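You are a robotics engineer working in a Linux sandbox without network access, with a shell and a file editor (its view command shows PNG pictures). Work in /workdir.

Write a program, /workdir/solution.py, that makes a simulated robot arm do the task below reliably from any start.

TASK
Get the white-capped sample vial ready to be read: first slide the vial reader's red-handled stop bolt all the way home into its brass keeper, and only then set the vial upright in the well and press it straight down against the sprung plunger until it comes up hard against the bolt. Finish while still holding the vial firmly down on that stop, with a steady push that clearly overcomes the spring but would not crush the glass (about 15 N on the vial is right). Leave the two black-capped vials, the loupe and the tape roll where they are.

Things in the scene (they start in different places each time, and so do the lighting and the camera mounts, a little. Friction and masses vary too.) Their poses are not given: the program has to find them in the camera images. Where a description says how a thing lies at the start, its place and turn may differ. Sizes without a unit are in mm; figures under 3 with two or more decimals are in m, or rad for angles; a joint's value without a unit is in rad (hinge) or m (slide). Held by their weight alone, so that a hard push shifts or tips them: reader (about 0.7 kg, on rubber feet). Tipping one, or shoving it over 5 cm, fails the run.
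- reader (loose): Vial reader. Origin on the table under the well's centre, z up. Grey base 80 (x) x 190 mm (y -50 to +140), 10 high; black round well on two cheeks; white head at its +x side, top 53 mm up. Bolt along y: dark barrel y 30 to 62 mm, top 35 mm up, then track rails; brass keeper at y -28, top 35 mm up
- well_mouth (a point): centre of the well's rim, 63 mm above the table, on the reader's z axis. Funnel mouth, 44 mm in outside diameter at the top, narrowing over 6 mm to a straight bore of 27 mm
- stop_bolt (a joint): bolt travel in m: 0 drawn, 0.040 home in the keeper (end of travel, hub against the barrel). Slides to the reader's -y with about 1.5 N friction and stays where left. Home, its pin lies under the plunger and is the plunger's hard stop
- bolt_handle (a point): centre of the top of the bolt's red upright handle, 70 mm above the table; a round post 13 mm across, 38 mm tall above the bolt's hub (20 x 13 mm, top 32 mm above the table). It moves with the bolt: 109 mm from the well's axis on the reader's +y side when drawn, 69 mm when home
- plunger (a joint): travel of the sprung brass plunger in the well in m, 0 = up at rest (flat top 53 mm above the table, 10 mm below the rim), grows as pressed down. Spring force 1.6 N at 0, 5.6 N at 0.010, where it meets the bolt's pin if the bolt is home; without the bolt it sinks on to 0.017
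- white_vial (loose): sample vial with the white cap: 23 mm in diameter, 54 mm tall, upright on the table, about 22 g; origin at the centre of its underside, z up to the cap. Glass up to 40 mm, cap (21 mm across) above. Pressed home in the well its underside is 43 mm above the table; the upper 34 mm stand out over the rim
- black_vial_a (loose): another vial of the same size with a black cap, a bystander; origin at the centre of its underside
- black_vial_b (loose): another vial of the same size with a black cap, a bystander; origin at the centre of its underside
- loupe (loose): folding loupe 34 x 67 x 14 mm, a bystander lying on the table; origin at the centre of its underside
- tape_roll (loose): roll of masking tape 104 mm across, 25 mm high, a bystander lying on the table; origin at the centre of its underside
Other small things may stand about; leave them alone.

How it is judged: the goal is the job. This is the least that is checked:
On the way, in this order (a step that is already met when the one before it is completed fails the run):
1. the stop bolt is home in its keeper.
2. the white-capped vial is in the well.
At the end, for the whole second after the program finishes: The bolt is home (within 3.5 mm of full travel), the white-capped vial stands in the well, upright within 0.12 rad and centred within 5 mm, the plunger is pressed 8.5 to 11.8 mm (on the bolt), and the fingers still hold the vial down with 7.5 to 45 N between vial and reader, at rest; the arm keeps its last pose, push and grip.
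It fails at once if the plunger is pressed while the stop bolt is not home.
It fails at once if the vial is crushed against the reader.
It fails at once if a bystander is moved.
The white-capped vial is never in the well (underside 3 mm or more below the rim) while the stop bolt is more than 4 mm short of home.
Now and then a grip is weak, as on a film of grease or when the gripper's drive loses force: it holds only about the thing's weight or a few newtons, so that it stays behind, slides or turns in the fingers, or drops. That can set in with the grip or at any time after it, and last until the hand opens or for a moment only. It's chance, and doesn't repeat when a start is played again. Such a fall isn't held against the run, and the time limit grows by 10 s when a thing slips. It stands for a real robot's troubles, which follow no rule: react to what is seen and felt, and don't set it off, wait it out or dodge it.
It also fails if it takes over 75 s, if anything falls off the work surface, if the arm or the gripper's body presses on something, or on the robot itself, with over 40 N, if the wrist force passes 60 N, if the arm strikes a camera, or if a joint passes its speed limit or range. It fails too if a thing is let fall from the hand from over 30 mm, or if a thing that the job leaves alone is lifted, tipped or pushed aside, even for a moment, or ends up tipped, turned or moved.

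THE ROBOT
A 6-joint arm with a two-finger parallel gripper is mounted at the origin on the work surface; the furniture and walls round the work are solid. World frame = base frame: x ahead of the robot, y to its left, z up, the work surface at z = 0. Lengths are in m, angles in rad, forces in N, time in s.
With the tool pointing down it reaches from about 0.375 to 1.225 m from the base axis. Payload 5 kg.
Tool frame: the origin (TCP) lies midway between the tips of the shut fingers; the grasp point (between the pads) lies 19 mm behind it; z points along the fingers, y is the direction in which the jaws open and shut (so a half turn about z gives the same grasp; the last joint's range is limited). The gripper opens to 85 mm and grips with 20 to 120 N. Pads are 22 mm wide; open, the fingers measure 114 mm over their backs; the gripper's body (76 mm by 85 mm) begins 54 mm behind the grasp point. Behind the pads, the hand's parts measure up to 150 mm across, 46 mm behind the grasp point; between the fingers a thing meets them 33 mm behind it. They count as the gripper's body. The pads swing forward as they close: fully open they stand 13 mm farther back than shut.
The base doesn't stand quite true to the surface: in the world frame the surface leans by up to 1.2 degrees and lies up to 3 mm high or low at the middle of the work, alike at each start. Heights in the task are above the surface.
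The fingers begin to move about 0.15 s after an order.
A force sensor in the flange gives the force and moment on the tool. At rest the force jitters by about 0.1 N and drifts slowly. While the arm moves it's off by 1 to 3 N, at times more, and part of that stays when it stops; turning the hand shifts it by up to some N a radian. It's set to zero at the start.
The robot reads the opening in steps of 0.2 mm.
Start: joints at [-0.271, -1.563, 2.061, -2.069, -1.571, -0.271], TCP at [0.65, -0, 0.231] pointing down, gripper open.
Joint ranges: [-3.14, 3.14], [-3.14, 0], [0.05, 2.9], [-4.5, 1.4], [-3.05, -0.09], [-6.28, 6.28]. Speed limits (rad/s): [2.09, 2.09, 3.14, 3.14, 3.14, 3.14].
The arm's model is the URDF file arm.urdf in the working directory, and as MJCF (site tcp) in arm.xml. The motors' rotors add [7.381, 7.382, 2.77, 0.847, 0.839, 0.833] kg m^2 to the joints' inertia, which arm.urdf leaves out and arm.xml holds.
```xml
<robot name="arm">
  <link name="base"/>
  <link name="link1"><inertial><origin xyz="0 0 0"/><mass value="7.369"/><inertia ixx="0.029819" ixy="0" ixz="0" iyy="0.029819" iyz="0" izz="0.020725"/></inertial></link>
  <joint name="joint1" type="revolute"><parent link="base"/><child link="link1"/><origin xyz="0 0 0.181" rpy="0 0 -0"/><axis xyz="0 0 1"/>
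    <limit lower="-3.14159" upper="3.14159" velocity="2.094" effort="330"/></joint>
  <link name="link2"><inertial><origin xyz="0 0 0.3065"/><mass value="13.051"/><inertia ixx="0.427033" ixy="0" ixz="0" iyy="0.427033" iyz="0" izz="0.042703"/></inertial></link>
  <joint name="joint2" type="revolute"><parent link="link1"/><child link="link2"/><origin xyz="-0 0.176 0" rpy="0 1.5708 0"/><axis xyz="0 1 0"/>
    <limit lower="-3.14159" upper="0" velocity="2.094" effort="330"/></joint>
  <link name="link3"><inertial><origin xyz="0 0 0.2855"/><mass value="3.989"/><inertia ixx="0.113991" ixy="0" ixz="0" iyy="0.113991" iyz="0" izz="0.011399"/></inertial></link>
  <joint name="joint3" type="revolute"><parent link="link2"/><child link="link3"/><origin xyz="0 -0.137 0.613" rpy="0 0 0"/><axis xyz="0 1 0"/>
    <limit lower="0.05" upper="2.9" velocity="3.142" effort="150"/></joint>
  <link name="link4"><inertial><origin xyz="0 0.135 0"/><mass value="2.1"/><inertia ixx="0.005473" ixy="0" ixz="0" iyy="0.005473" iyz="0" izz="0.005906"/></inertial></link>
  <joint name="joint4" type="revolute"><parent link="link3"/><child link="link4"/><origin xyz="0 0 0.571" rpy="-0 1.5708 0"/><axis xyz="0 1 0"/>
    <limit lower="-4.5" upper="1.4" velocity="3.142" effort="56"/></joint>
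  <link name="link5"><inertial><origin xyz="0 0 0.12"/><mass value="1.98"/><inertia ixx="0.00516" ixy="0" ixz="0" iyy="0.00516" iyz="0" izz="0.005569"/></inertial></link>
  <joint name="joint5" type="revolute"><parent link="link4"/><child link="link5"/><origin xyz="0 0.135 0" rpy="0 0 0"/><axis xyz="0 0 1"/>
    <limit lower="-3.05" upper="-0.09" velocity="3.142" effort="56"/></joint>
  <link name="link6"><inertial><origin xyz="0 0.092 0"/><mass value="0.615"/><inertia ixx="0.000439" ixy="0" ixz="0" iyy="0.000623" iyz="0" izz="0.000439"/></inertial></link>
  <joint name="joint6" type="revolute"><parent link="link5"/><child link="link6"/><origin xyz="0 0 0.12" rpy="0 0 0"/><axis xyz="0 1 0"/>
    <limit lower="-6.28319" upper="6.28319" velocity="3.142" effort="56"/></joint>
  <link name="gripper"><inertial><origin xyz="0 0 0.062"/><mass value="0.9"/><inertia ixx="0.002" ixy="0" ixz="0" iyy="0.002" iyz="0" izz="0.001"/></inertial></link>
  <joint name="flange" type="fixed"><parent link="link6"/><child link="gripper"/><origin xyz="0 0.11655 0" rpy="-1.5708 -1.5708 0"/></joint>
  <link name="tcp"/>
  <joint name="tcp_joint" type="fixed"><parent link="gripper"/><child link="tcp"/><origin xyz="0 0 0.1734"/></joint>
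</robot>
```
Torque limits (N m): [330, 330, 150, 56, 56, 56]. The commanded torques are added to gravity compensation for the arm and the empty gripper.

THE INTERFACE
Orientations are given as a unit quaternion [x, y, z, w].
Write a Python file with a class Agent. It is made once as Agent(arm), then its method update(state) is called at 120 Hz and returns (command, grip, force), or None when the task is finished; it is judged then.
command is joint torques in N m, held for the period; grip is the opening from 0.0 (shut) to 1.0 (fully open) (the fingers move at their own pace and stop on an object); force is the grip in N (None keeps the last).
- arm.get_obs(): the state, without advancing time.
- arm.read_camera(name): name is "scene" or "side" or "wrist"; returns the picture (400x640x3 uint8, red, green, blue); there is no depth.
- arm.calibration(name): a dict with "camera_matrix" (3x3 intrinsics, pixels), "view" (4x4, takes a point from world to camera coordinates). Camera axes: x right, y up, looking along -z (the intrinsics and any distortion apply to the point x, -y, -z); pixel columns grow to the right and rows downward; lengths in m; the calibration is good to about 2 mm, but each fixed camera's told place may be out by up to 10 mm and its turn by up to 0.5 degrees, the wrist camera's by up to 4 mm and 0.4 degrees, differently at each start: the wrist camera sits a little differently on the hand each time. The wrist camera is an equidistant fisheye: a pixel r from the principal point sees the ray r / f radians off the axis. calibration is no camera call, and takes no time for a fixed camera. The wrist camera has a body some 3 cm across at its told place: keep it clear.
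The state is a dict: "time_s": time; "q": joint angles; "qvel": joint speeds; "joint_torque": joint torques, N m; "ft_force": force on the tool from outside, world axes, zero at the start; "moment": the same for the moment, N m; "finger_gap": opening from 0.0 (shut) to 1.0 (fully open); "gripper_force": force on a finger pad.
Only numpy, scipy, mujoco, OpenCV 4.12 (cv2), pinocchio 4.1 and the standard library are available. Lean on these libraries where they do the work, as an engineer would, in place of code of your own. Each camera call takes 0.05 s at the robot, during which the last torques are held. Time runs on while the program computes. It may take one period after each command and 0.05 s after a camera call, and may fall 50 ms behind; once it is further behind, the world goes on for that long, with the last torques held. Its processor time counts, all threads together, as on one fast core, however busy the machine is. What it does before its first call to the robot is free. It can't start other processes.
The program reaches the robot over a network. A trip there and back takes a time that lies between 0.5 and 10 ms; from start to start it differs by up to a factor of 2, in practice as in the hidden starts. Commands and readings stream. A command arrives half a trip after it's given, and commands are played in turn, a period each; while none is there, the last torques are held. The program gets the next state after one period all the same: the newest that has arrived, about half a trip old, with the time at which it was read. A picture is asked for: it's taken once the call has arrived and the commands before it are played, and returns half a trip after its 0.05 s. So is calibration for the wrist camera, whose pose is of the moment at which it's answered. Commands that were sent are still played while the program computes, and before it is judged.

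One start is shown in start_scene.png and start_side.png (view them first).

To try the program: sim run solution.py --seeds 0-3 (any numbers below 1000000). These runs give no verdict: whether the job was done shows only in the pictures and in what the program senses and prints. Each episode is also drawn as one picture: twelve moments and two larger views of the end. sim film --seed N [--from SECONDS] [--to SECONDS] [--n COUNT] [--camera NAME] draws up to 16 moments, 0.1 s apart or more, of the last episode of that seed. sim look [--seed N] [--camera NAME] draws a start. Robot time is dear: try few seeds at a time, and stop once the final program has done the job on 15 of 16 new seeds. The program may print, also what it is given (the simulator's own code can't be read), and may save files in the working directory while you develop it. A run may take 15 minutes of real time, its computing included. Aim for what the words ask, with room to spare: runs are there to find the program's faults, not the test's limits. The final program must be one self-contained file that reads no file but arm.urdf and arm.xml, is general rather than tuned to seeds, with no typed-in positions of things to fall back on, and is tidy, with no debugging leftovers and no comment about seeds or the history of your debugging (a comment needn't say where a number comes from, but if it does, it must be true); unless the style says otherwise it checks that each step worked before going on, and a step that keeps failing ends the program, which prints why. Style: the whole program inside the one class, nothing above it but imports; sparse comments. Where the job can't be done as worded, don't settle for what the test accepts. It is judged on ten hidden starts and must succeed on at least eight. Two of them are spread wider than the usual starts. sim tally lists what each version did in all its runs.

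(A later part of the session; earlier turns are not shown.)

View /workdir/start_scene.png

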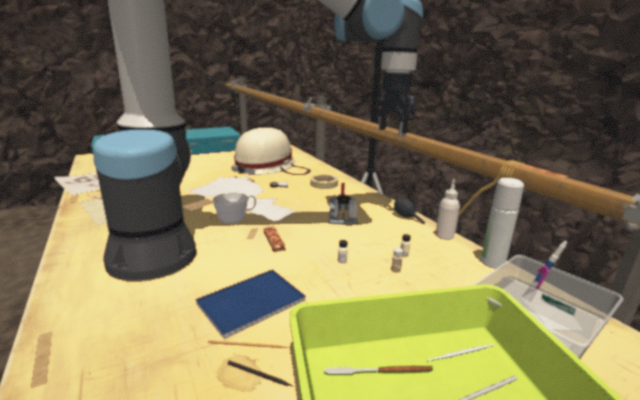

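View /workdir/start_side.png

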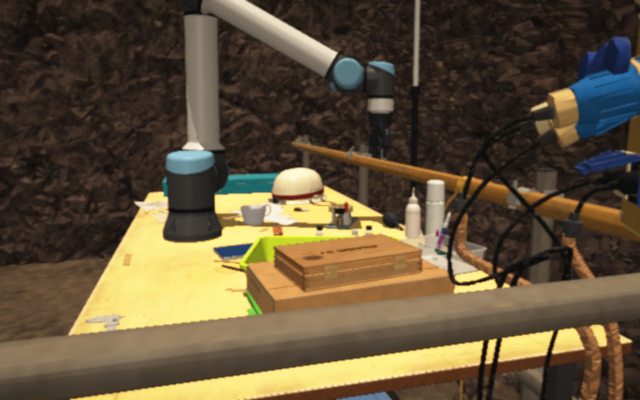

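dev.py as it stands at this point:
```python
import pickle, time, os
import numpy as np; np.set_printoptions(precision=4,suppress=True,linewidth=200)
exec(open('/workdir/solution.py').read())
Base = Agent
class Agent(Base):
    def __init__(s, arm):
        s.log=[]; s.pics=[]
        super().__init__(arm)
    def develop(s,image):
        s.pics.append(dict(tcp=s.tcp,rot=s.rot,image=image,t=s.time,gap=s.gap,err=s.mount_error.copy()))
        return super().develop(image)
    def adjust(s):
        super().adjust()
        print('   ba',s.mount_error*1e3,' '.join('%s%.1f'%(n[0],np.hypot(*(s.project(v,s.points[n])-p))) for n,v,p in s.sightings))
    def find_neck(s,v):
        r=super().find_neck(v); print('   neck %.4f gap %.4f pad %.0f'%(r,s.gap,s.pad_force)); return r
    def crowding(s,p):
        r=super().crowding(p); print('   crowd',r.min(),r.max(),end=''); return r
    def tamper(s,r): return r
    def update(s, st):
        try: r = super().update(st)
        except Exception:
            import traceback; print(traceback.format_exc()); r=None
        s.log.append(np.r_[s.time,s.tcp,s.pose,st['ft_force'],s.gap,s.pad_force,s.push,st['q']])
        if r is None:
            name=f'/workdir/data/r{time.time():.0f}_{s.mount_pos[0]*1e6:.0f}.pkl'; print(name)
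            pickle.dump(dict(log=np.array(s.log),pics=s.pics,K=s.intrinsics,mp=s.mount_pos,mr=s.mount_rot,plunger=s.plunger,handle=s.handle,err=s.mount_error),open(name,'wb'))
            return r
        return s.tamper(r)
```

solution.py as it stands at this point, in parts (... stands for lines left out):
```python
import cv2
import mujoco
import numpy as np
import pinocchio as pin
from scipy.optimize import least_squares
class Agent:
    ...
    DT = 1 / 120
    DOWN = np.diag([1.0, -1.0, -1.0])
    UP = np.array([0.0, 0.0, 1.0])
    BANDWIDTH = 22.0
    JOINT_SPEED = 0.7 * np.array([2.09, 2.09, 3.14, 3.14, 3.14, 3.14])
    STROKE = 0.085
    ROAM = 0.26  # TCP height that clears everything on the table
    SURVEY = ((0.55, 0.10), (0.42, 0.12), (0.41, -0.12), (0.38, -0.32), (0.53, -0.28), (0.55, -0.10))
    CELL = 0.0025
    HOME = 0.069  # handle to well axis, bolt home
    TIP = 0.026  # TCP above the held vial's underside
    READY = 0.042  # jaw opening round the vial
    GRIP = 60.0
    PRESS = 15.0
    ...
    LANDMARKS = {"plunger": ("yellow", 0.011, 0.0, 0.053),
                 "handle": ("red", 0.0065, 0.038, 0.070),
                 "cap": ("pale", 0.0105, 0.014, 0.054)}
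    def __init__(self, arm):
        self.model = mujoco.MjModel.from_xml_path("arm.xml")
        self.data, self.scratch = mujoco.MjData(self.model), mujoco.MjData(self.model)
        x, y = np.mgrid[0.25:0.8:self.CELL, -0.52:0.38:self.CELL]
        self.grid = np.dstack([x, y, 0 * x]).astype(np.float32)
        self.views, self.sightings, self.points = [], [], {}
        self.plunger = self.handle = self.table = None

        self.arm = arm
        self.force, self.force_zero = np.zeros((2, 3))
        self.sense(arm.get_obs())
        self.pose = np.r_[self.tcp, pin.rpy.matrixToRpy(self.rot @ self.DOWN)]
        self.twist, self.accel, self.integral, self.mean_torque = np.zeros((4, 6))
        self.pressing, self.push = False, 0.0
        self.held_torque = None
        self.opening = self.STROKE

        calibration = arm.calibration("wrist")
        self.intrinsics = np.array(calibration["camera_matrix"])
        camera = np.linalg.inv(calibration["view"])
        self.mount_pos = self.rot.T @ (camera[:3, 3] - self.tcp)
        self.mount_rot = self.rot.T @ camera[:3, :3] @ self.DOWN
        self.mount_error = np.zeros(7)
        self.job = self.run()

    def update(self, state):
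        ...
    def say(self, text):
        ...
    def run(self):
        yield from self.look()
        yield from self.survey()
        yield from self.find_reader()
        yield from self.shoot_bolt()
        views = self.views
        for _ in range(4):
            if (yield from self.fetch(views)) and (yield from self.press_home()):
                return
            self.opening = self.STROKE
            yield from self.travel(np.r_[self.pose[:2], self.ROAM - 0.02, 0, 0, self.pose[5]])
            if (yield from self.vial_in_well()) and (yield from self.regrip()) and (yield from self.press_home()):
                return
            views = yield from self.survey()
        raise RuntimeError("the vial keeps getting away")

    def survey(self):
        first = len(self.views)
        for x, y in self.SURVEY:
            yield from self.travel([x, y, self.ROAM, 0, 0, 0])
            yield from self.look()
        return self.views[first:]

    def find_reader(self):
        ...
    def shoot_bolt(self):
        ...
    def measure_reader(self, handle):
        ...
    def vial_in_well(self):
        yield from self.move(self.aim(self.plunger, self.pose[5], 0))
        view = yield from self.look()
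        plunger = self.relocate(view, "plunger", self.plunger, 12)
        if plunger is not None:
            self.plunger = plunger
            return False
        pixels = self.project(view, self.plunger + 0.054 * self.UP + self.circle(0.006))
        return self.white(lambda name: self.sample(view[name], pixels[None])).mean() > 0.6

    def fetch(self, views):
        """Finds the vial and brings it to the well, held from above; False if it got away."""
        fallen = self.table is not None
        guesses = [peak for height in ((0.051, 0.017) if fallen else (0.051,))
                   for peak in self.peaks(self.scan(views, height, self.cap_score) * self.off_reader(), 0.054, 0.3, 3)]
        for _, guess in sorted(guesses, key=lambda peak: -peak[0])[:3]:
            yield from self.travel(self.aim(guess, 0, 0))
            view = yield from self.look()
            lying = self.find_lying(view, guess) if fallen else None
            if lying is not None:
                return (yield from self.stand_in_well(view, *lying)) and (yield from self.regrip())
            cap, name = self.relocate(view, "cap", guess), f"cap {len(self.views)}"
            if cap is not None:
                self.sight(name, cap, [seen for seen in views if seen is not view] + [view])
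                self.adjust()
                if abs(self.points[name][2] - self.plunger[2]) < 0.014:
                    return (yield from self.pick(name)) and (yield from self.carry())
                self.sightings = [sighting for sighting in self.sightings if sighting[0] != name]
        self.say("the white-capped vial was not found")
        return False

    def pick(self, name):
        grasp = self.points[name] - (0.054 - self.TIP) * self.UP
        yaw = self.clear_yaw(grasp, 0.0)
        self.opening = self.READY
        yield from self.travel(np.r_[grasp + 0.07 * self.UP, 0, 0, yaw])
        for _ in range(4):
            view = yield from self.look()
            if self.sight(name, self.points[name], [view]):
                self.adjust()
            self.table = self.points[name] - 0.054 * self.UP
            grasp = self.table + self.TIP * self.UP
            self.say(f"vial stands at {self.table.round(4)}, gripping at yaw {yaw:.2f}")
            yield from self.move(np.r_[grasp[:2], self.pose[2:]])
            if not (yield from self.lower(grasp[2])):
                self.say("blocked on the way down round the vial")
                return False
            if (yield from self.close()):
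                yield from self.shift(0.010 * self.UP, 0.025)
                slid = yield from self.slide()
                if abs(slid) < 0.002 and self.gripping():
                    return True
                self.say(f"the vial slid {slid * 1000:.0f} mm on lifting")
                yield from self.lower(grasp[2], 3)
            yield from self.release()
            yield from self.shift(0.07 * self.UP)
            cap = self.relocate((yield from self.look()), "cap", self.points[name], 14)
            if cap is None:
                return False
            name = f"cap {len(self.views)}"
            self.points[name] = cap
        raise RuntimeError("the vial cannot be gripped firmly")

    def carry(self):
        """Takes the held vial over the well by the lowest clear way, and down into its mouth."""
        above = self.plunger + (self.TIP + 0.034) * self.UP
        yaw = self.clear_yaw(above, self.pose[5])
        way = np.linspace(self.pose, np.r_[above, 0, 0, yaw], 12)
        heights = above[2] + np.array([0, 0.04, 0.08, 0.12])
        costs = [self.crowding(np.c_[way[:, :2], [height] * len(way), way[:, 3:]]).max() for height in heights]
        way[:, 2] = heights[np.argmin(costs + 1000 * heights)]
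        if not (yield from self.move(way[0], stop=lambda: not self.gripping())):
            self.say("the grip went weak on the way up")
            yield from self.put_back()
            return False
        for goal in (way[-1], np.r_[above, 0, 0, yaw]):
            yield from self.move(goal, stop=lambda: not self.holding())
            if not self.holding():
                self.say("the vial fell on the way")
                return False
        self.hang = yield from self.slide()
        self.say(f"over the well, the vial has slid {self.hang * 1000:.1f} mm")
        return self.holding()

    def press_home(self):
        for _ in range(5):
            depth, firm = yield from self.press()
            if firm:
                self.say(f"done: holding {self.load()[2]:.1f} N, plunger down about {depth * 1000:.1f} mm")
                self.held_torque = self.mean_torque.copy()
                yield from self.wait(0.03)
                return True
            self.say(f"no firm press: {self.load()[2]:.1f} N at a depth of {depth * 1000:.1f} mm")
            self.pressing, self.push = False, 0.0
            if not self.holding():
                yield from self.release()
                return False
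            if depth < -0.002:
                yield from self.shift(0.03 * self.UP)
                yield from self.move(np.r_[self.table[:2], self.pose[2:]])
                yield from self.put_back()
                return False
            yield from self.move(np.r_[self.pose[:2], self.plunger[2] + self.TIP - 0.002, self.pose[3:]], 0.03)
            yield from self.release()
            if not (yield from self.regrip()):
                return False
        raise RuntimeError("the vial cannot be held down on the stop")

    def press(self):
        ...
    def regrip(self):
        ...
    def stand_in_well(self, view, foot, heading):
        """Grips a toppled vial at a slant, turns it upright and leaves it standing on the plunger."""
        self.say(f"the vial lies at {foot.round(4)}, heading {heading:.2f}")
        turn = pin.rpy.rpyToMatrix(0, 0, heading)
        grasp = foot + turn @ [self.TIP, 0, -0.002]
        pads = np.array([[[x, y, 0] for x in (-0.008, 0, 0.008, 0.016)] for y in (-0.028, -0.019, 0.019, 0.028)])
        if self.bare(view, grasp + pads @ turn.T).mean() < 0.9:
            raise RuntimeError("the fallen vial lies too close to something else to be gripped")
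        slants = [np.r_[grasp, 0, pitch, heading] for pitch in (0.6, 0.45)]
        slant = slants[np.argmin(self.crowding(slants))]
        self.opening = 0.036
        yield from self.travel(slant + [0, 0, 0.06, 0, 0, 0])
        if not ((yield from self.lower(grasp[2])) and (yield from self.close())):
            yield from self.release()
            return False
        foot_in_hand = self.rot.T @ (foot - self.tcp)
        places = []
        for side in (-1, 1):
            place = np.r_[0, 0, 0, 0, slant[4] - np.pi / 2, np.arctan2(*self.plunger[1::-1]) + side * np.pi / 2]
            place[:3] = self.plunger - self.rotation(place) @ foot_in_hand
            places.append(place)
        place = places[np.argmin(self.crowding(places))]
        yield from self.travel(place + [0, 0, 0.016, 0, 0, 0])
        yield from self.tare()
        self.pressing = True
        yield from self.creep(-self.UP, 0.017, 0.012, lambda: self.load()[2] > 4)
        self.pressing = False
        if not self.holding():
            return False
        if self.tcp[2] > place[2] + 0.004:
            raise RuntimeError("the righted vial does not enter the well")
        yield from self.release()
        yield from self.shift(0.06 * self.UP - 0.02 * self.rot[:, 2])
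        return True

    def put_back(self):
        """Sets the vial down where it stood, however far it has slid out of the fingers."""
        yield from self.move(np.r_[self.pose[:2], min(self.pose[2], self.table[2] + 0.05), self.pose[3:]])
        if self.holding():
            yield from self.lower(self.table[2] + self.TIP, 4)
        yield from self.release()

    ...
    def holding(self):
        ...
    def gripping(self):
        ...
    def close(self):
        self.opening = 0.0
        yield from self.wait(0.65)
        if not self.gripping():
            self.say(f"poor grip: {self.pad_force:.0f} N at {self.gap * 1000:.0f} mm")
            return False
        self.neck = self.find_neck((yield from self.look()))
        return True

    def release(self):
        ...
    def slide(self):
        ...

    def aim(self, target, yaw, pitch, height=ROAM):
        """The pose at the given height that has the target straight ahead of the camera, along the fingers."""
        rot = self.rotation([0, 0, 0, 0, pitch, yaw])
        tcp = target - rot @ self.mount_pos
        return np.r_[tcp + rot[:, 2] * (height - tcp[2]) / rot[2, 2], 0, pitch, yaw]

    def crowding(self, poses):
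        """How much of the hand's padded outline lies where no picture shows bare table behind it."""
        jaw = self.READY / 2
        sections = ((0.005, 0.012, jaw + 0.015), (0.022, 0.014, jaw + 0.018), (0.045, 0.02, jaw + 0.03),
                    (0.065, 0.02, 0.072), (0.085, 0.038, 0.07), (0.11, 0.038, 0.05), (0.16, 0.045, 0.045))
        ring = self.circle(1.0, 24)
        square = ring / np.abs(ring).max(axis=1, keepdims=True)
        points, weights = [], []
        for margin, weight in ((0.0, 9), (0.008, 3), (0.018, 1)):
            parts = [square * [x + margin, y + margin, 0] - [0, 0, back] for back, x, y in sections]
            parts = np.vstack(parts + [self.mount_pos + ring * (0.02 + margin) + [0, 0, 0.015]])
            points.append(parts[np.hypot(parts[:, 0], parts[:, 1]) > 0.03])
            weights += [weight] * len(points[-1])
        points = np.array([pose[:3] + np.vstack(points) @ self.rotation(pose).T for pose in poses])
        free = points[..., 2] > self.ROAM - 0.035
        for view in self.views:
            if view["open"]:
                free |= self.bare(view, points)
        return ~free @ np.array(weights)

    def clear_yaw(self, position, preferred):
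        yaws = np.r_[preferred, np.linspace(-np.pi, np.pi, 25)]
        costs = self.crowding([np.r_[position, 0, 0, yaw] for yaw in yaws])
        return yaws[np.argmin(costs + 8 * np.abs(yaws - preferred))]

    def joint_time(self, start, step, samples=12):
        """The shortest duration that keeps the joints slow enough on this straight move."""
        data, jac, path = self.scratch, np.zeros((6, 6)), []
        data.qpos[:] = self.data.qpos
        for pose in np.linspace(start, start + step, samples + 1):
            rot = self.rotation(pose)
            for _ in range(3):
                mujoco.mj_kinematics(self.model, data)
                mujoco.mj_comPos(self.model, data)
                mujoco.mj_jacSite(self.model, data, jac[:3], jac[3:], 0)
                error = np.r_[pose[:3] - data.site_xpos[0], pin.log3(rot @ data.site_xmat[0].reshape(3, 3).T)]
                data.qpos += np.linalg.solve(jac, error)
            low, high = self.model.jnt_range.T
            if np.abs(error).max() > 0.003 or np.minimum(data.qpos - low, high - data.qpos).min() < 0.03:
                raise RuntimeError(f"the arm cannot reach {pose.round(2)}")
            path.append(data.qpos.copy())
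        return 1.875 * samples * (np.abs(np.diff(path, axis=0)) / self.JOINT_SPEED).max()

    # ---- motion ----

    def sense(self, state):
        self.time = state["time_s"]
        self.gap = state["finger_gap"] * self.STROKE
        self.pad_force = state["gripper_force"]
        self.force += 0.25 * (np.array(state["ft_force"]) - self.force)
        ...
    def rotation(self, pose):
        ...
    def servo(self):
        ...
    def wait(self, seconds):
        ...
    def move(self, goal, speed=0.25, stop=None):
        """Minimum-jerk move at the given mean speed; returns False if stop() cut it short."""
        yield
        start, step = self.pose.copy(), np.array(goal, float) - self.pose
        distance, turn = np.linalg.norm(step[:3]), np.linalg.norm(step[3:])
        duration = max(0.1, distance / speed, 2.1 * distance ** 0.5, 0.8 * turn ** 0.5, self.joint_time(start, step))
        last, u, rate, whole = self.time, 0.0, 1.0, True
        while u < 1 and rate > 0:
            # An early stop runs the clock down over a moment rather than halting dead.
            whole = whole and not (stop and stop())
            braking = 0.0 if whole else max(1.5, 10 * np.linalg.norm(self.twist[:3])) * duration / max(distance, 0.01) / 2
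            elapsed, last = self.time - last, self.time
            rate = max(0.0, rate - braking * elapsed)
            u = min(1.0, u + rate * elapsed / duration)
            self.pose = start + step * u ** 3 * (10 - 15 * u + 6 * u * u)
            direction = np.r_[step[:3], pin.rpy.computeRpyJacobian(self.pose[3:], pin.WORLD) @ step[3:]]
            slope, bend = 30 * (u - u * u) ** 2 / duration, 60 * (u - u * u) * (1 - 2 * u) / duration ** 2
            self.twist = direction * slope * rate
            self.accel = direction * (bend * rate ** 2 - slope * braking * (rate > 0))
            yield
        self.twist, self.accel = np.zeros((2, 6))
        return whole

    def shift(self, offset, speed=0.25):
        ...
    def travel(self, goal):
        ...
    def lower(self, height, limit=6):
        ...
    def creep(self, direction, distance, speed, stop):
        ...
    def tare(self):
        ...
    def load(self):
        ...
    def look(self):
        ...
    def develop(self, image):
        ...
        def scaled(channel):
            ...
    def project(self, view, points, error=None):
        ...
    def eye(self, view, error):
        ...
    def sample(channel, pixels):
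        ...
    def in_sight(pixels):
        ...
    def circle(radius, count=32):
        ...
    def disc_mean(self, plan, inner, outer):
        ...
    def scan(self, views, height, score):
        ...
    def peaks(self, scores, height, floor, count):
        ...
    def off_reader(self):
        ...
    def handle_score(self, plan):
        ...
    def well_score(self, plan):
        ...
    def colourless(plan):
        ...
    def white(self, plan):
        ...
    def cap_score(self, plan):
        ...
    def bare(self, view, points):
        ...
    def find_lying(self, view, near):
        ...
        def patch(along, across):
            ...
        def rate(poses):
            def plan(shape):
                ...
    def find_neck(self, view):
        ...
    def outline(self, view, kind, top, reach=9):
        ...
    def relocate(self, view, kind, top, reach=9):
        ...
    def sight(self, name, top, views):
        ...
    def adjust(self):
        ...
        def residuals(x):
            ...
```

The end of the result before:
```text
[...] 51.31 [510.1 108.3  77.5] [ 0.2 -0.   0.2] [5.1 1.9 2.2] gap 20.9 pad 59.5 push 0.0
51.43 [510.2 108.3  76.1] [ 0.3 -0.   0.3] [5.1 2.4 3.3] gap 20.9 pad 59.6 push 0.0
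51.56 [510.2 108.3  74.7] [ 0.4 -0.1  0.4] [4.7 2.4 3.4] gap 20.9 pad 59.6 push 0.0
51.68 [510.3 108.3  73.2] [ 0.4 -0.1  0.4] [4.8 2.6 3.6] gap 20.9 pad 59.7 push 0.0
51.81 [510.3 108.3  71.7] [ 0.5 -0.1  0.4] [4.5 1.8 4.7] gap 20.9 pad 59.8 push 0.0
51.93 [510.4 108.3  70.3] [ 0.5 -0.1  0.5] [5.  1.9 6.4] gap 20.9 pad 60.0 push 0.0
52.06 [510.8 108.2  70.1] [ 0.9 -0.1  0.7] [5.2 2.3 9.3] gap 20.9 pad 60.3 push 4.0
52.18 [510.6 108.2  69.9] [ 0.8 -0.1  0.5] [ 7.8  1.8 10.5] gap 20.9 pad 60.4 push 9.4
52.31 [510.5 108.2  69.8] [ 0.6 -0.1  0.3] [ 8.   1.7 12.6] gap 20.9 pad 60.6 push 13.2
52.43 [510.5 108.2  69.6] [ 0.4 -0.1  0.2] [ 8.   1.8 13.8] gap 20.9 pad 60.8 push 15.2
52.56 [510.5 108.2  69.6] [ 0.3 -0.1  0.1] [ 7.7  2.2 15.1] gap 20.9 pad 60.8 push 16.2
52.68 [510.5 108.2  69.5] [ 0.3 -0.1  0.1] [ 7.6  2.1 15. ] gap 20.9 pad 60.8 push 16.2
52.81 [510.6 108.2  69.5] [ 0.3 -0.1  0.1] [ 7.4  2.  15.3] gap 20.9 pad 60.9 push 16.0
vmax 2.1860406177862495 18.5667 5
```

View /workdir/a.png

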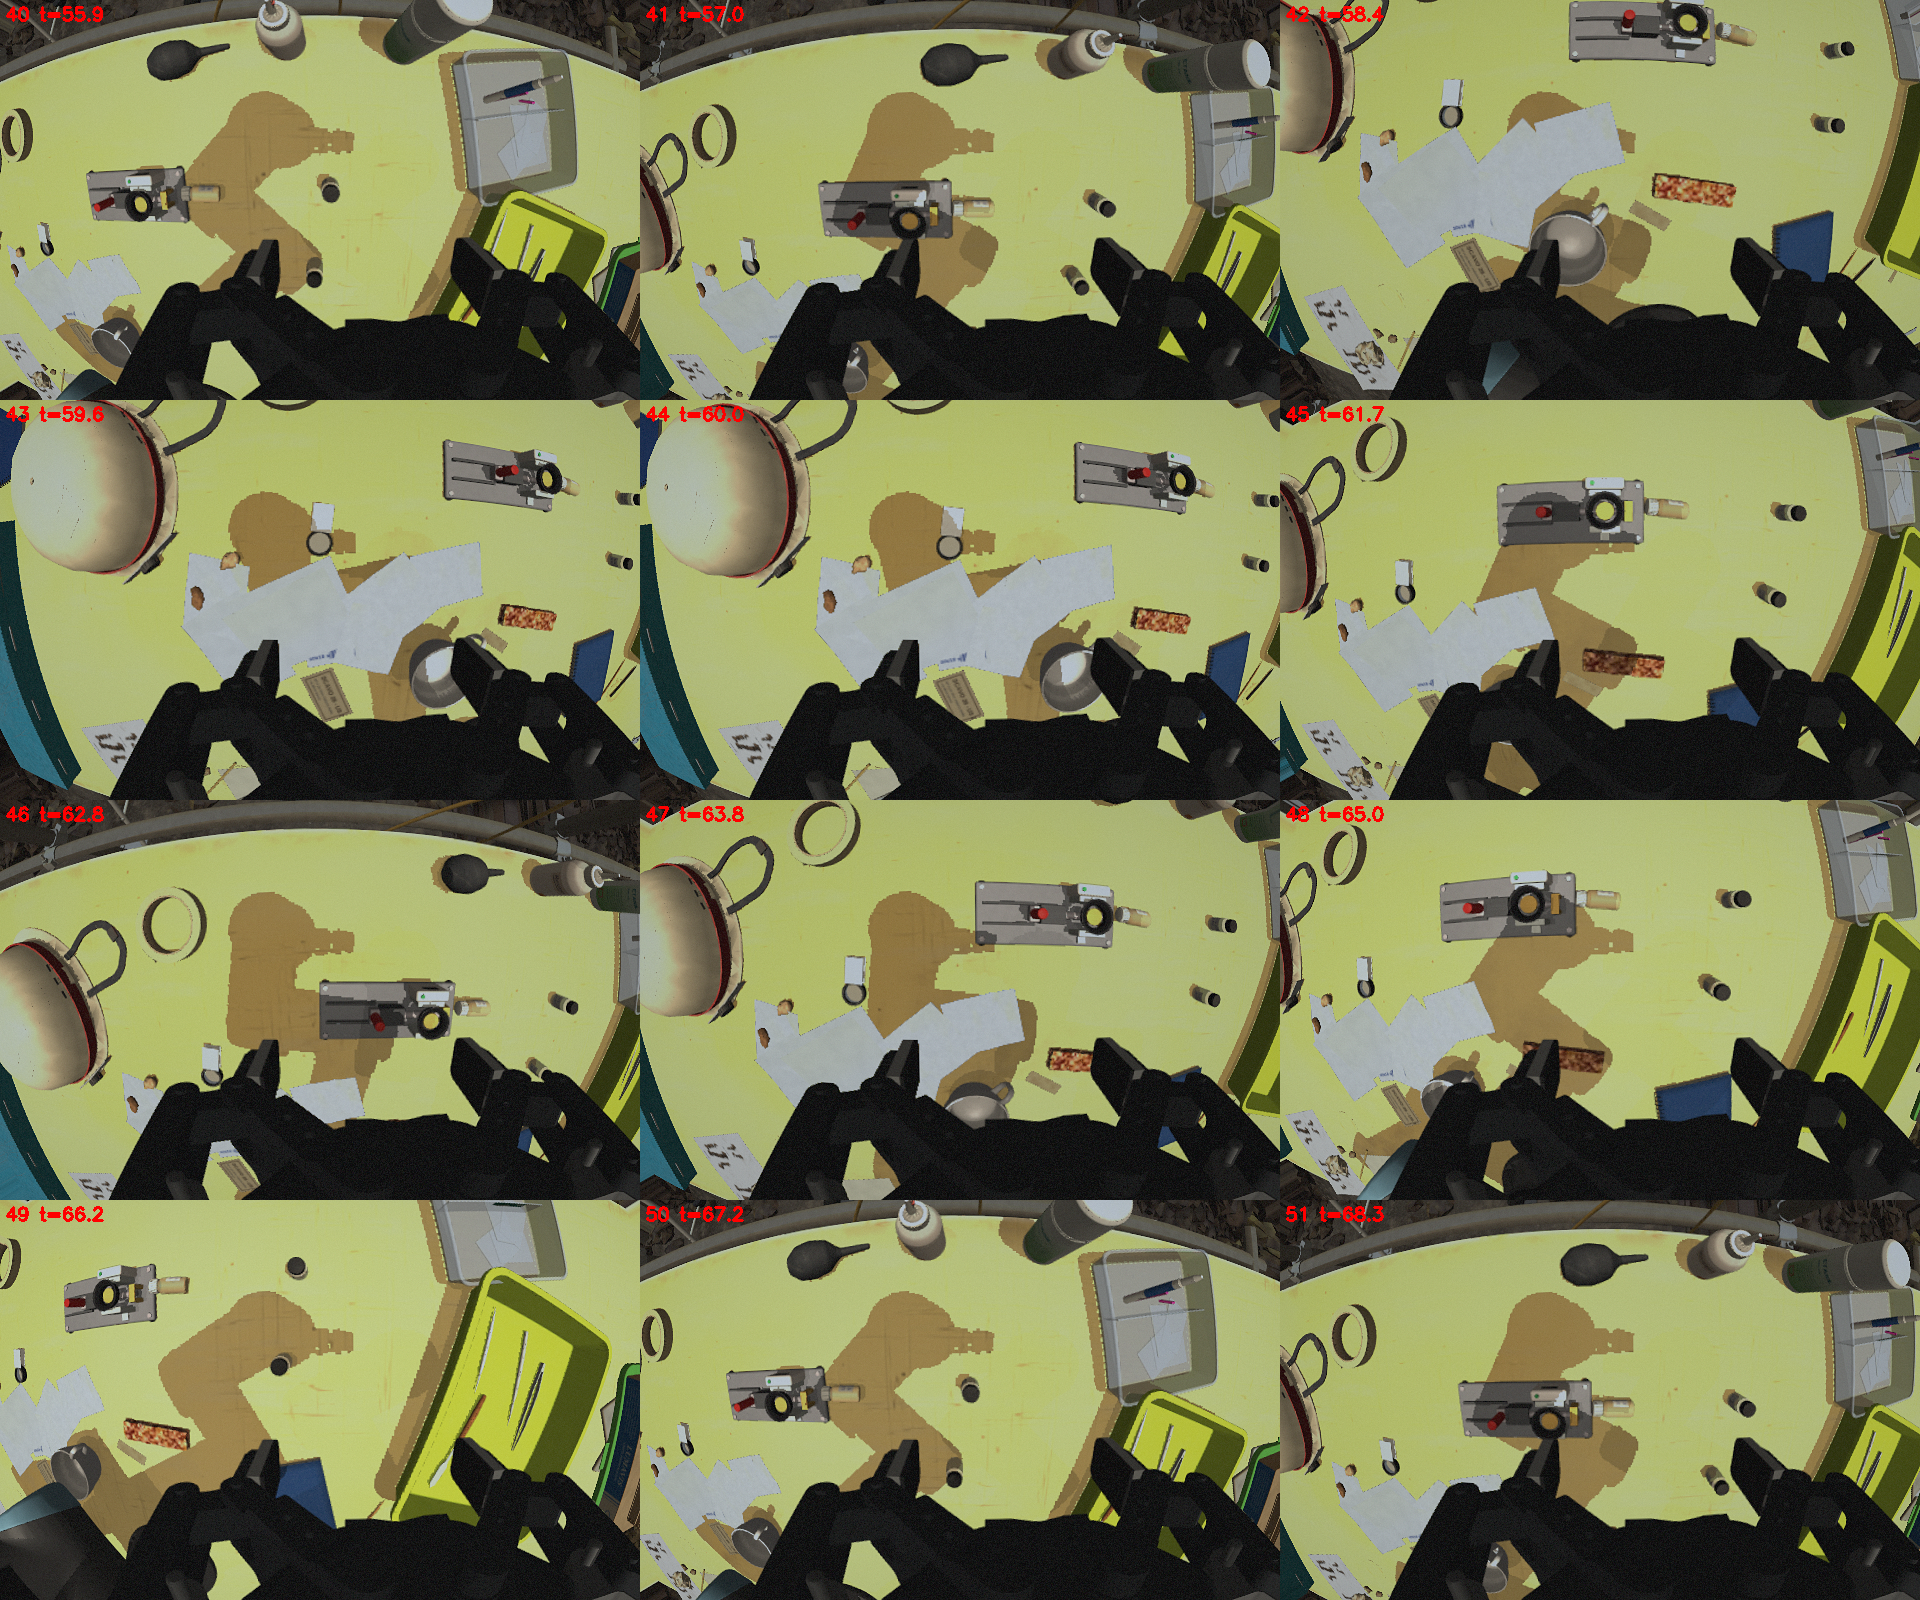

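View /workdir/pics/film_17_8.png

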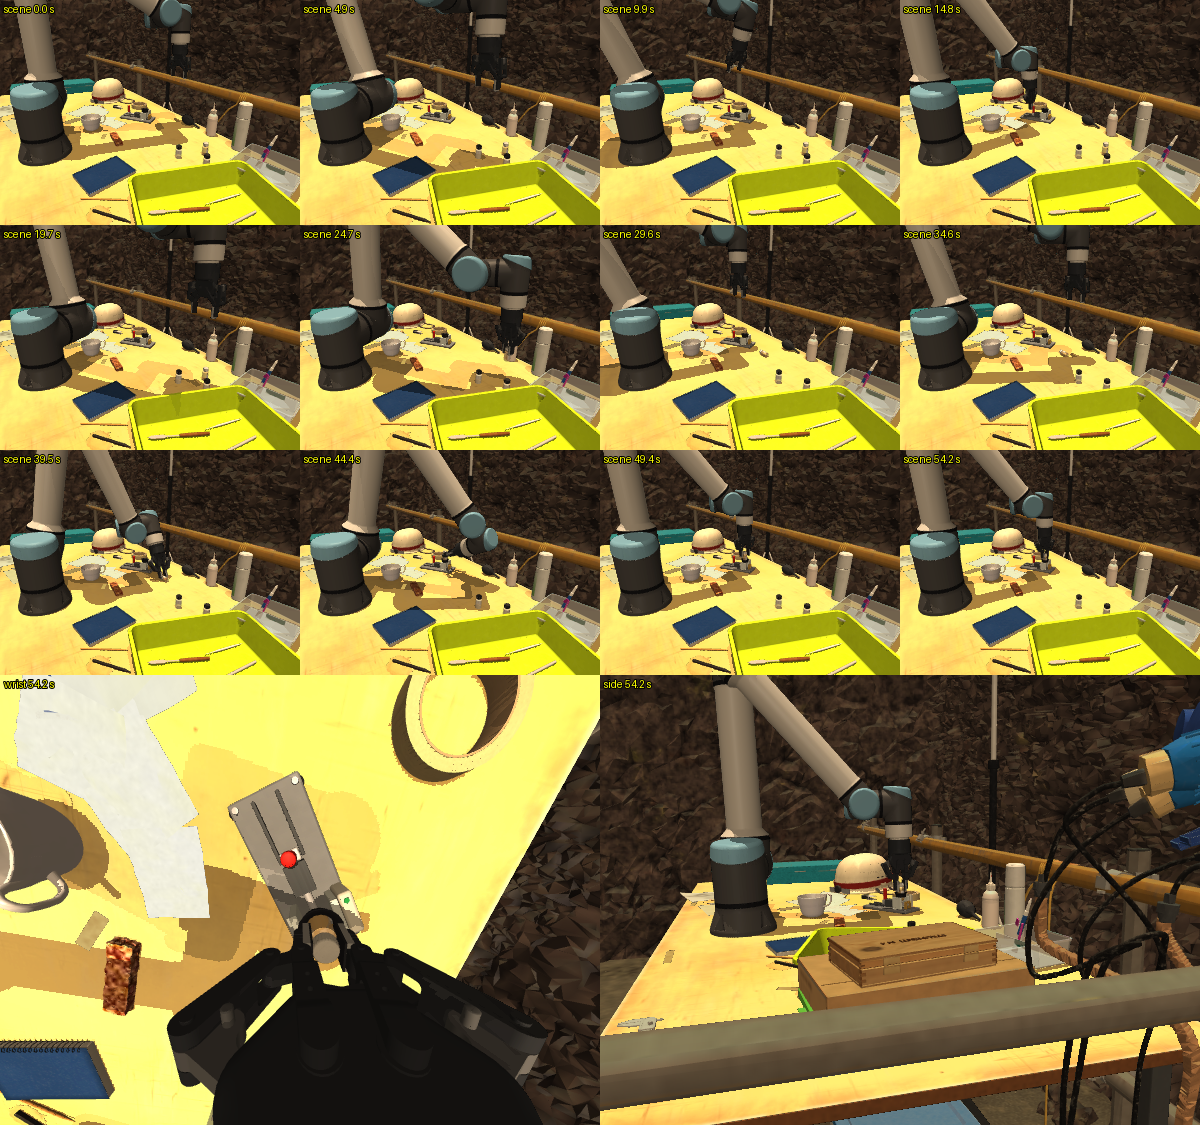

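```bash
cd /workdir; python - <<'E'
s=open('solution.py').read()
def sub(a,b,new):
    global s
    i=s.index(a); j=s.index(b,i); s=s[:i]+new+s[j:]
def rep(a,b):
    global s
    assert s.count(a)==1,a; s=s.replace(a,b)
sub('        views = self.views\n','    def survey','''        for attempt in range(3):
            views = (yield from self.survey()) if attempt else self.views
            if (yield from self.fetch(views)) and (yield from self.press_home()):
                return
            self.opening = self.STROKE
            if (yield from self.vial_in_well()) and (yield from self.regrip()) and (yield from self.press_home()):
                return
        raise RuntimeError("the vial could not be brought to the well")

''')
rep("yield from self.move(self.aim(self.plunger, self.pose[5], 0))","yield from self.travel(self.aim(self.plunger, self.pose[5], 0))")
rep("return (yield from self.pick(name)) and (yield from self.carry())","return (yield from self.pick(name))")
sub('    def pick(self','    def press_home','''    def pick(self, name):
        """Grips the standing vial and, once it comes up firmly, carries it to the well."""
        grasp = self.points[name] - (0.054 - self.TIP) * self.UP
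        yaw = self.clear_yaw(grasp, 0.0)
        self.opening = self.READY
        yield from self.travel(np.r_[grasp + 0.07 * self.UP, 0, 0, yaw])
        view = yield from self.look()
        if self.sight(name, self.points[name], [view]):
            self.adjust()
        cap = self.points[name]
        way = self.plan_carry(self.pose)
        for _ in range(4):
            self.table = cap - 0.054 * self.UP
            self.say(f"vial stands at {self.table.round(4)}, gripping at yaw {yaw:.2f}")
            yield from self.move(np.r_[cap[:2], self.pose[2:]])
            if not (yield from self.lower(self.table[2] + self.TIP)):
                self.say("blocked on the way down round the vial")
                return False
            if (yield from self.close()) and (yield from self.lift(way[0][2])):
                return (yield from self.carry(way))
            yield from self.put_back()
            yield from self.shift(0.07 * self.UP)
            cap = self.relocate((yield from self.look()), "cap", cap, 14)
            if cap is None:
                return False
        raise RuntimeError("the vial cannot be gripped firmly")

    def lift(self, height):
        self.neck = self.find_neck((yield from self.look()))
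        yield from self.shift(0.010 * self.UP, 0.025)
        slid = yield from self.slide()
        if abs(slid) > 0.0025:
            self.say(f"the vial slid {slid * 1000:.0f} mm on lifting")
        elif (yield from self.move(np.r_[self.pose[:2], height, self.pose[3:]], stop=lambda: not self.gripping())):
            return True
        else:
            self.say("the grip went weak on the way up")
        return False

    def carry(self, way):
        for goal in way:
            if not (yield from self.move(goal, stop=lambda: not self.holding())):
                self.say("the vial fell on the way")
                return False
        self.hang = yield from self.slide()
        self.say(f"over the well: the vial has slid {self.hang * 1000:.1f} mm, grip {self.pad_force:.0f} N")
        return self.holding()

''')
sub('            self.pressing, self.push = False, 0.0\n            if not self.holding','            if not (yield from self.regrip()):','''            # Let the spring up before letting go, or it would throw the vial out.
            self.push = 0.0
            yield from self.creep(self.UP, 0.013, 0.02, lambda: self.load()[2] < 2)
            self.pressing = False
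            if not self.holding():
                return False
            if depth < -0.002:
                yield from self.shift(0.03 * self.UP)
                yield from self.travel(np.r_[self.table + 0.08 * self.UP, self.pose[3:]])
                yield from self.put_back()
                return False
            yield from self.release()
''')
rep('''        self.neck = self.find_neck((yield from self.look()))
        return True
''','''        return True
''')
rep('''            self.say(f"poor grip: {self.pad_force:.0f} N at {self.gap * 1000:.0f} mm")
            return False
        return True
''','''            self.say(f"poor grip: {self.pad_force:.0f} N at {self.gap * 1000:.0f} mm")
        return self.gripping()
''')
rep('''        if self.holding():
            yield from self.lower(self.table[2] + self.TIP, 4)''','''        if self.pose[2] > self.table[2] + self.TIP + 0.001:
            yield from self.lower(self.table[2] + self.TIP, 4)''')
rep('''    def crowding(self''','''    def plan_carry(self, start):
        """Poses that take the held vial over the well by the lowest clear way, and down to its mouth."""
        mouth = self.plunger + (self.TIP + 0.014) * self.UP
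        mouth = np.r_[mouth, 0, 0, self.clear_yaw(mouth, start[5])]
        way = np.linspace(start, mouth, 12)
        heights = mouth[2] + np.array([0.02, 0.06, 0.10, 0.14])
        costs = [self.crowding(np.c_[way[:, :2], [height] * len(way), way[:, 3:]]).max() for height in heights]
        height = heights[np.argmin(costs + 2000 * heights)]
        return [np.r_[mouth[:2], z, mouth[3:]] for z in (height, heights[0])]

    def crowding(self''')
rep('''        place = places[np.argmin(self.crowding(places))]
''','''        place = places[np.argmin(self.crowding(places) + [0 if self.reachable(place) else 1e6 for place in places])]
        yield from self.shift(0.08 * self.UP)
        yield from self.travel(np.r_[place[:2], self.ROAM - 0.02, 0, 0, place[5]])
''')
rep('''        slant = slants[np.argmin(self.crowding(slants))]''','''        slant = slants[np.argmin(self.crowding(slants) + [0 if self.reachable(slant) else 1e6 for slant in slants])]''')
rep('''    def joint_time(self''','''    def reachable(self, pose):
        upright = pose * [1, 1, 1, 0, 0, 1]
        return np.isfinite(self.joint_time([self.pose, upright, pose]))

    def joint_time(self''')
sub('    def joint_time(self','    # ---- motion','''    def joint_time(self, corners, samples=12):
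        """The shortest duration per straight leg that keeps the joints slow enough; infinite if out of reach."""
        data, jac, path = self.scratch, np.zeros((6, 6)), []
        data.qpos[:] = self.data.qpos
        low, high = self.model.jnt_range.T
        for pose in np.vstack([np.linspace(a, b, samples + 1) for a, b in zip(corners, corners[1:])]):
            rot = self.rotation(pose)
            for _ in range(4):
                mujoco.mj_kinematics(self.model, data)
                mujoco.mj_comPos(self.model, data)
                mujoco.mj_jacSite(self.model, data, jac[:3], jac[3:], 0)
                error = np.r_[pose[:3] - data.site_xpos[0], pin.log3(rot @ data.site_xmat[0].reshape(3, 3).T)]
                data.qpos += np.linalg.solve(jac, error)
            if np.abs(error).max() > 0.002 or np.minimum(data.qpos - low, high - data.qpos).min() < 0.03:
                return np.inf
            path.append(data.qpos.copy())
        return 1.875 * samples * (np.abs(np.diff(path, axis=0)) / self.JOINT_SPEED).max()

''')
rep('''        duration = max(0.1, distance / speed, 2.1 * distance ** 0.5, 0.8 * turn ** 0.5, self.joint_time(start, step))
''','''        if distance + turn < 1e-5:
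            return True
        duration = max(distance / speed, 2.1 * distance ** 0.5, 0.8 * turn ** 0.5, self.joint_time([start, start + step]))
        if not np.isfinite(duration):
            raise RuntimeError(f"the arm cannot reach {np.round(goal, 2)}")
''')
rep("        self.plunger = self.handle = self.table = None\n","        self.plunger = self.handle = self.table = None\n        self.neck = self.hang = 0.0\n")
open('solution.py','w').write(s)
E
sim run dev.py --seeds 20-27 2>&1 | grep -v '  ba \['| sed 's/   crowd [0-9]* [0-9]*//g' | grep -v 'neck\|drawn' | cut -c1-200
```

```text
seed 20: ran (31.49 s, 0.14 s of it while the program computed)
  peaks (forces smoothed over 0.04 s; joint_speed as a share of its limit): {'wrist_N': 16.53, 'joint_speed': 0.69}
  printed:
     11.3 s  reader found, plunger at [0.5586 0.0471 0.0536], handle at [0.5258 0.1464 0.0728]
     16.6 s  bolt -0.4 mm from home, stop felt: True, reader moved 0.1 mm
     21.1 s  vial stands at [ 0.4604 -0.304  -0.001 ], gripping at yaw 0.00
     26.4 s  over the well: the vial has slid 0.5 mm, grip 59 N
     30.2 s  done: holding 14.7 N, plunger down about 10.5 mm
    /workdir/data/r1799215244_68654.pkl
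seed 21: ran (34.3 s, 0.17 s of it while the program computed)
  peaks (forces smoothed over 0.04 s; joint_speed as a share of its limit): {'wrist_N': 15.58, 'joint_speed': 0.69}
  printed:
     12.1 s  reader found, plunger at [ 0.5059 -0.0523  0.053 ], handle at [0.5737 0.0248 0.0704]
     17.3 s  bolt -0.1 mm from home, stop felt: True, reader moved 0.1 mm
     24.4 s  vial stands at [ 0.6284 -0.2255 -0.0028], gripping at yaw -3.14
     29.2 s  over the well: the vial has slid 1.0 mm, grip 59 N
     33.0 s  done: holding 15.3 N, plunger down about 10.7 mm
    /workdir/data/r1799215247_68652.pkl
seed 22: ran (30.69 s, 0.17 s of it while the program computed)
  peaks (forces smoothed over 0.04 s; joint_speed as a share of its limit): {'wrist_N': 16.94, 'joint_speed': 0.68}
  printed:
     11.4 s  reader found, plunger at [ 0.5517 -0.1429  0.0512], handle at [ 0.5242 -0.0423  0.0708]
     16.7 s  bolt -0.3 mm from home, stop felt: True, reader moved 0.1 mm
     20.9 s  vial stands at [ 0.4706 -0.3434 -0.0011], gripping at yaw 0.26
     25.7 s  over the well: the vial has slid 0.0 mm, grip 59 N
     29.4 s  done: holding 14.9 N, plunger down about 8.8 mm
    /workdir/data/r1799215250_68651.pkl
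seed 23: ran (32.02 s, 0.14 s of it while the program computed)
  peaks (forces smoothed over 0.04 s; joint_speed as a share of its limit): {'wrist_N': 16.97, 'joint_speed': 0.7}
  printed:
     12.0 s  reader found, plunger at [ 0.5242 -0.0422  0.0523], handle at [0.5901 0.0366 0.0701]
     17.2 s  bolt 0.2 mm from home, stop felt: True, reader moved 0.1 mm
     22.2 s  vial stands at [ 0.5138 -0.2578 -0.0015], gripping at yaw 0.00
     27.0 s  over the well: the vial has slid 0.5 mm, grip 59 N
     30.7 s  done: holding 15.3 N, plunger down about 9.7 mm
    /workdir/data/r1799215247_68650.pkl
seed 24: ran (33.52 s, 0.15 s of it while the program computed)
  peaks (forces smoothed over 0.04 s; joint_speed as a share of its limit): {'wrist_N': 17.02, 'joint_speed': 0.69}
  printed:
     11.7 s  reader found, plunger at [ 0.5665 -0.0816  0.0521], handle at [0.5989 0.0166 0.071 ]
     16.9 s  bolt -0.1 mm from home, stop felt: True, reader moved 0.0 mm
     22.7 s  vial stands at [ 0.6628 -0.2724 -0.0025], gripping at yaw 2.09
     28.6 s  over the well: the vial has slid 0.0 mm, grip 59 N
     32.2 s  done: holding 15.2 N, plunger down about 8.7 mm
    /workdir/data/r1799215296_68651.pkl
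seed 25: ran (31.36 s, 0.15 s of it while the program computed)
  peaks (forces smoothed over 0.04 s; joint_speed as a share of its limit): {'wrist_N': 16.83, 'joint_speed': 0.69}
  printed:
     11.3 s  reader found, plunger at [0.5268 0.0125 0.0528], handle at [0.5181 0.1211 0.072 ]
     17.3 s  bolt -0.1 mm from home, stop felt: False, reader moved 2.4 mm
     21.7 s  vial stands at [ 0.5268 -0.1697 -0.0006], gripping at yaw 0.00
     26.4 s  over the well: the vial has slid 0.0 mm, grip 59 N
     30.0 s  done: holding 15.0 N, plunger down about 9.1 mm
    /workdir/data/r1799215296_68650.pkl
seed 26: ran (33.83 s, 0.14 s of it while the program computed)
  peaks (forces smoothed over 0.04 s; joint_speed as a share of its limit): {'wrist_N': 16.71, 'joint_speed': 0.69}
  printed:
     11.3 s  reader found, plunger at [0.576  0.0688 0.0535], handle at [0.5277 0.1575 0.0729]
     16.4 s  bolt 0.1 mm from home, stop felt: True, reader moved 0.2 mm
     22.3 s  vial stands at [ 0.5552 -0.3947 -0.002 ], gripping at yaw 2.09
     28.9 s  over the well: the vial has slid 0.5 mm, grip 59 N
     32.5 s  done: holding 15.5 N, plunger down about 9.3 mm
    /workdir/data/r1799215296_68648.pkl
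seed 27: ran (33.66 s, 0.14 s of it while the program computed)
  peaks (forces smoothed over 0.04 s; joint_speed as a share of its limit): {'wrist_N': 16.62, 'joint_speed': 0.69}
  printed:
     11.6 s  reader found, plunger at [ 0.5301 -0.0682  0.0525], handle at [0.5484 0.0298 0.0716]
     16.7 s  bolt -0.2 mm from home, stop felt: True, reader moved 0.1 mm
     21.1 s  vial stands at [ 0.5524 -0.1843 -0.0007], gripping at yaw 0.00
     25.7 s  over the well: the vial has slid 0.5 mm, grip 59 N
     28.1 s  no firm press: 8.4 N at a depth of 4.7 mm
     32.3 s  done: holding 14.7 N, plunger down about 10.7 mm
    /workdir/data/r1799215300_68653.pkl
8 run
```

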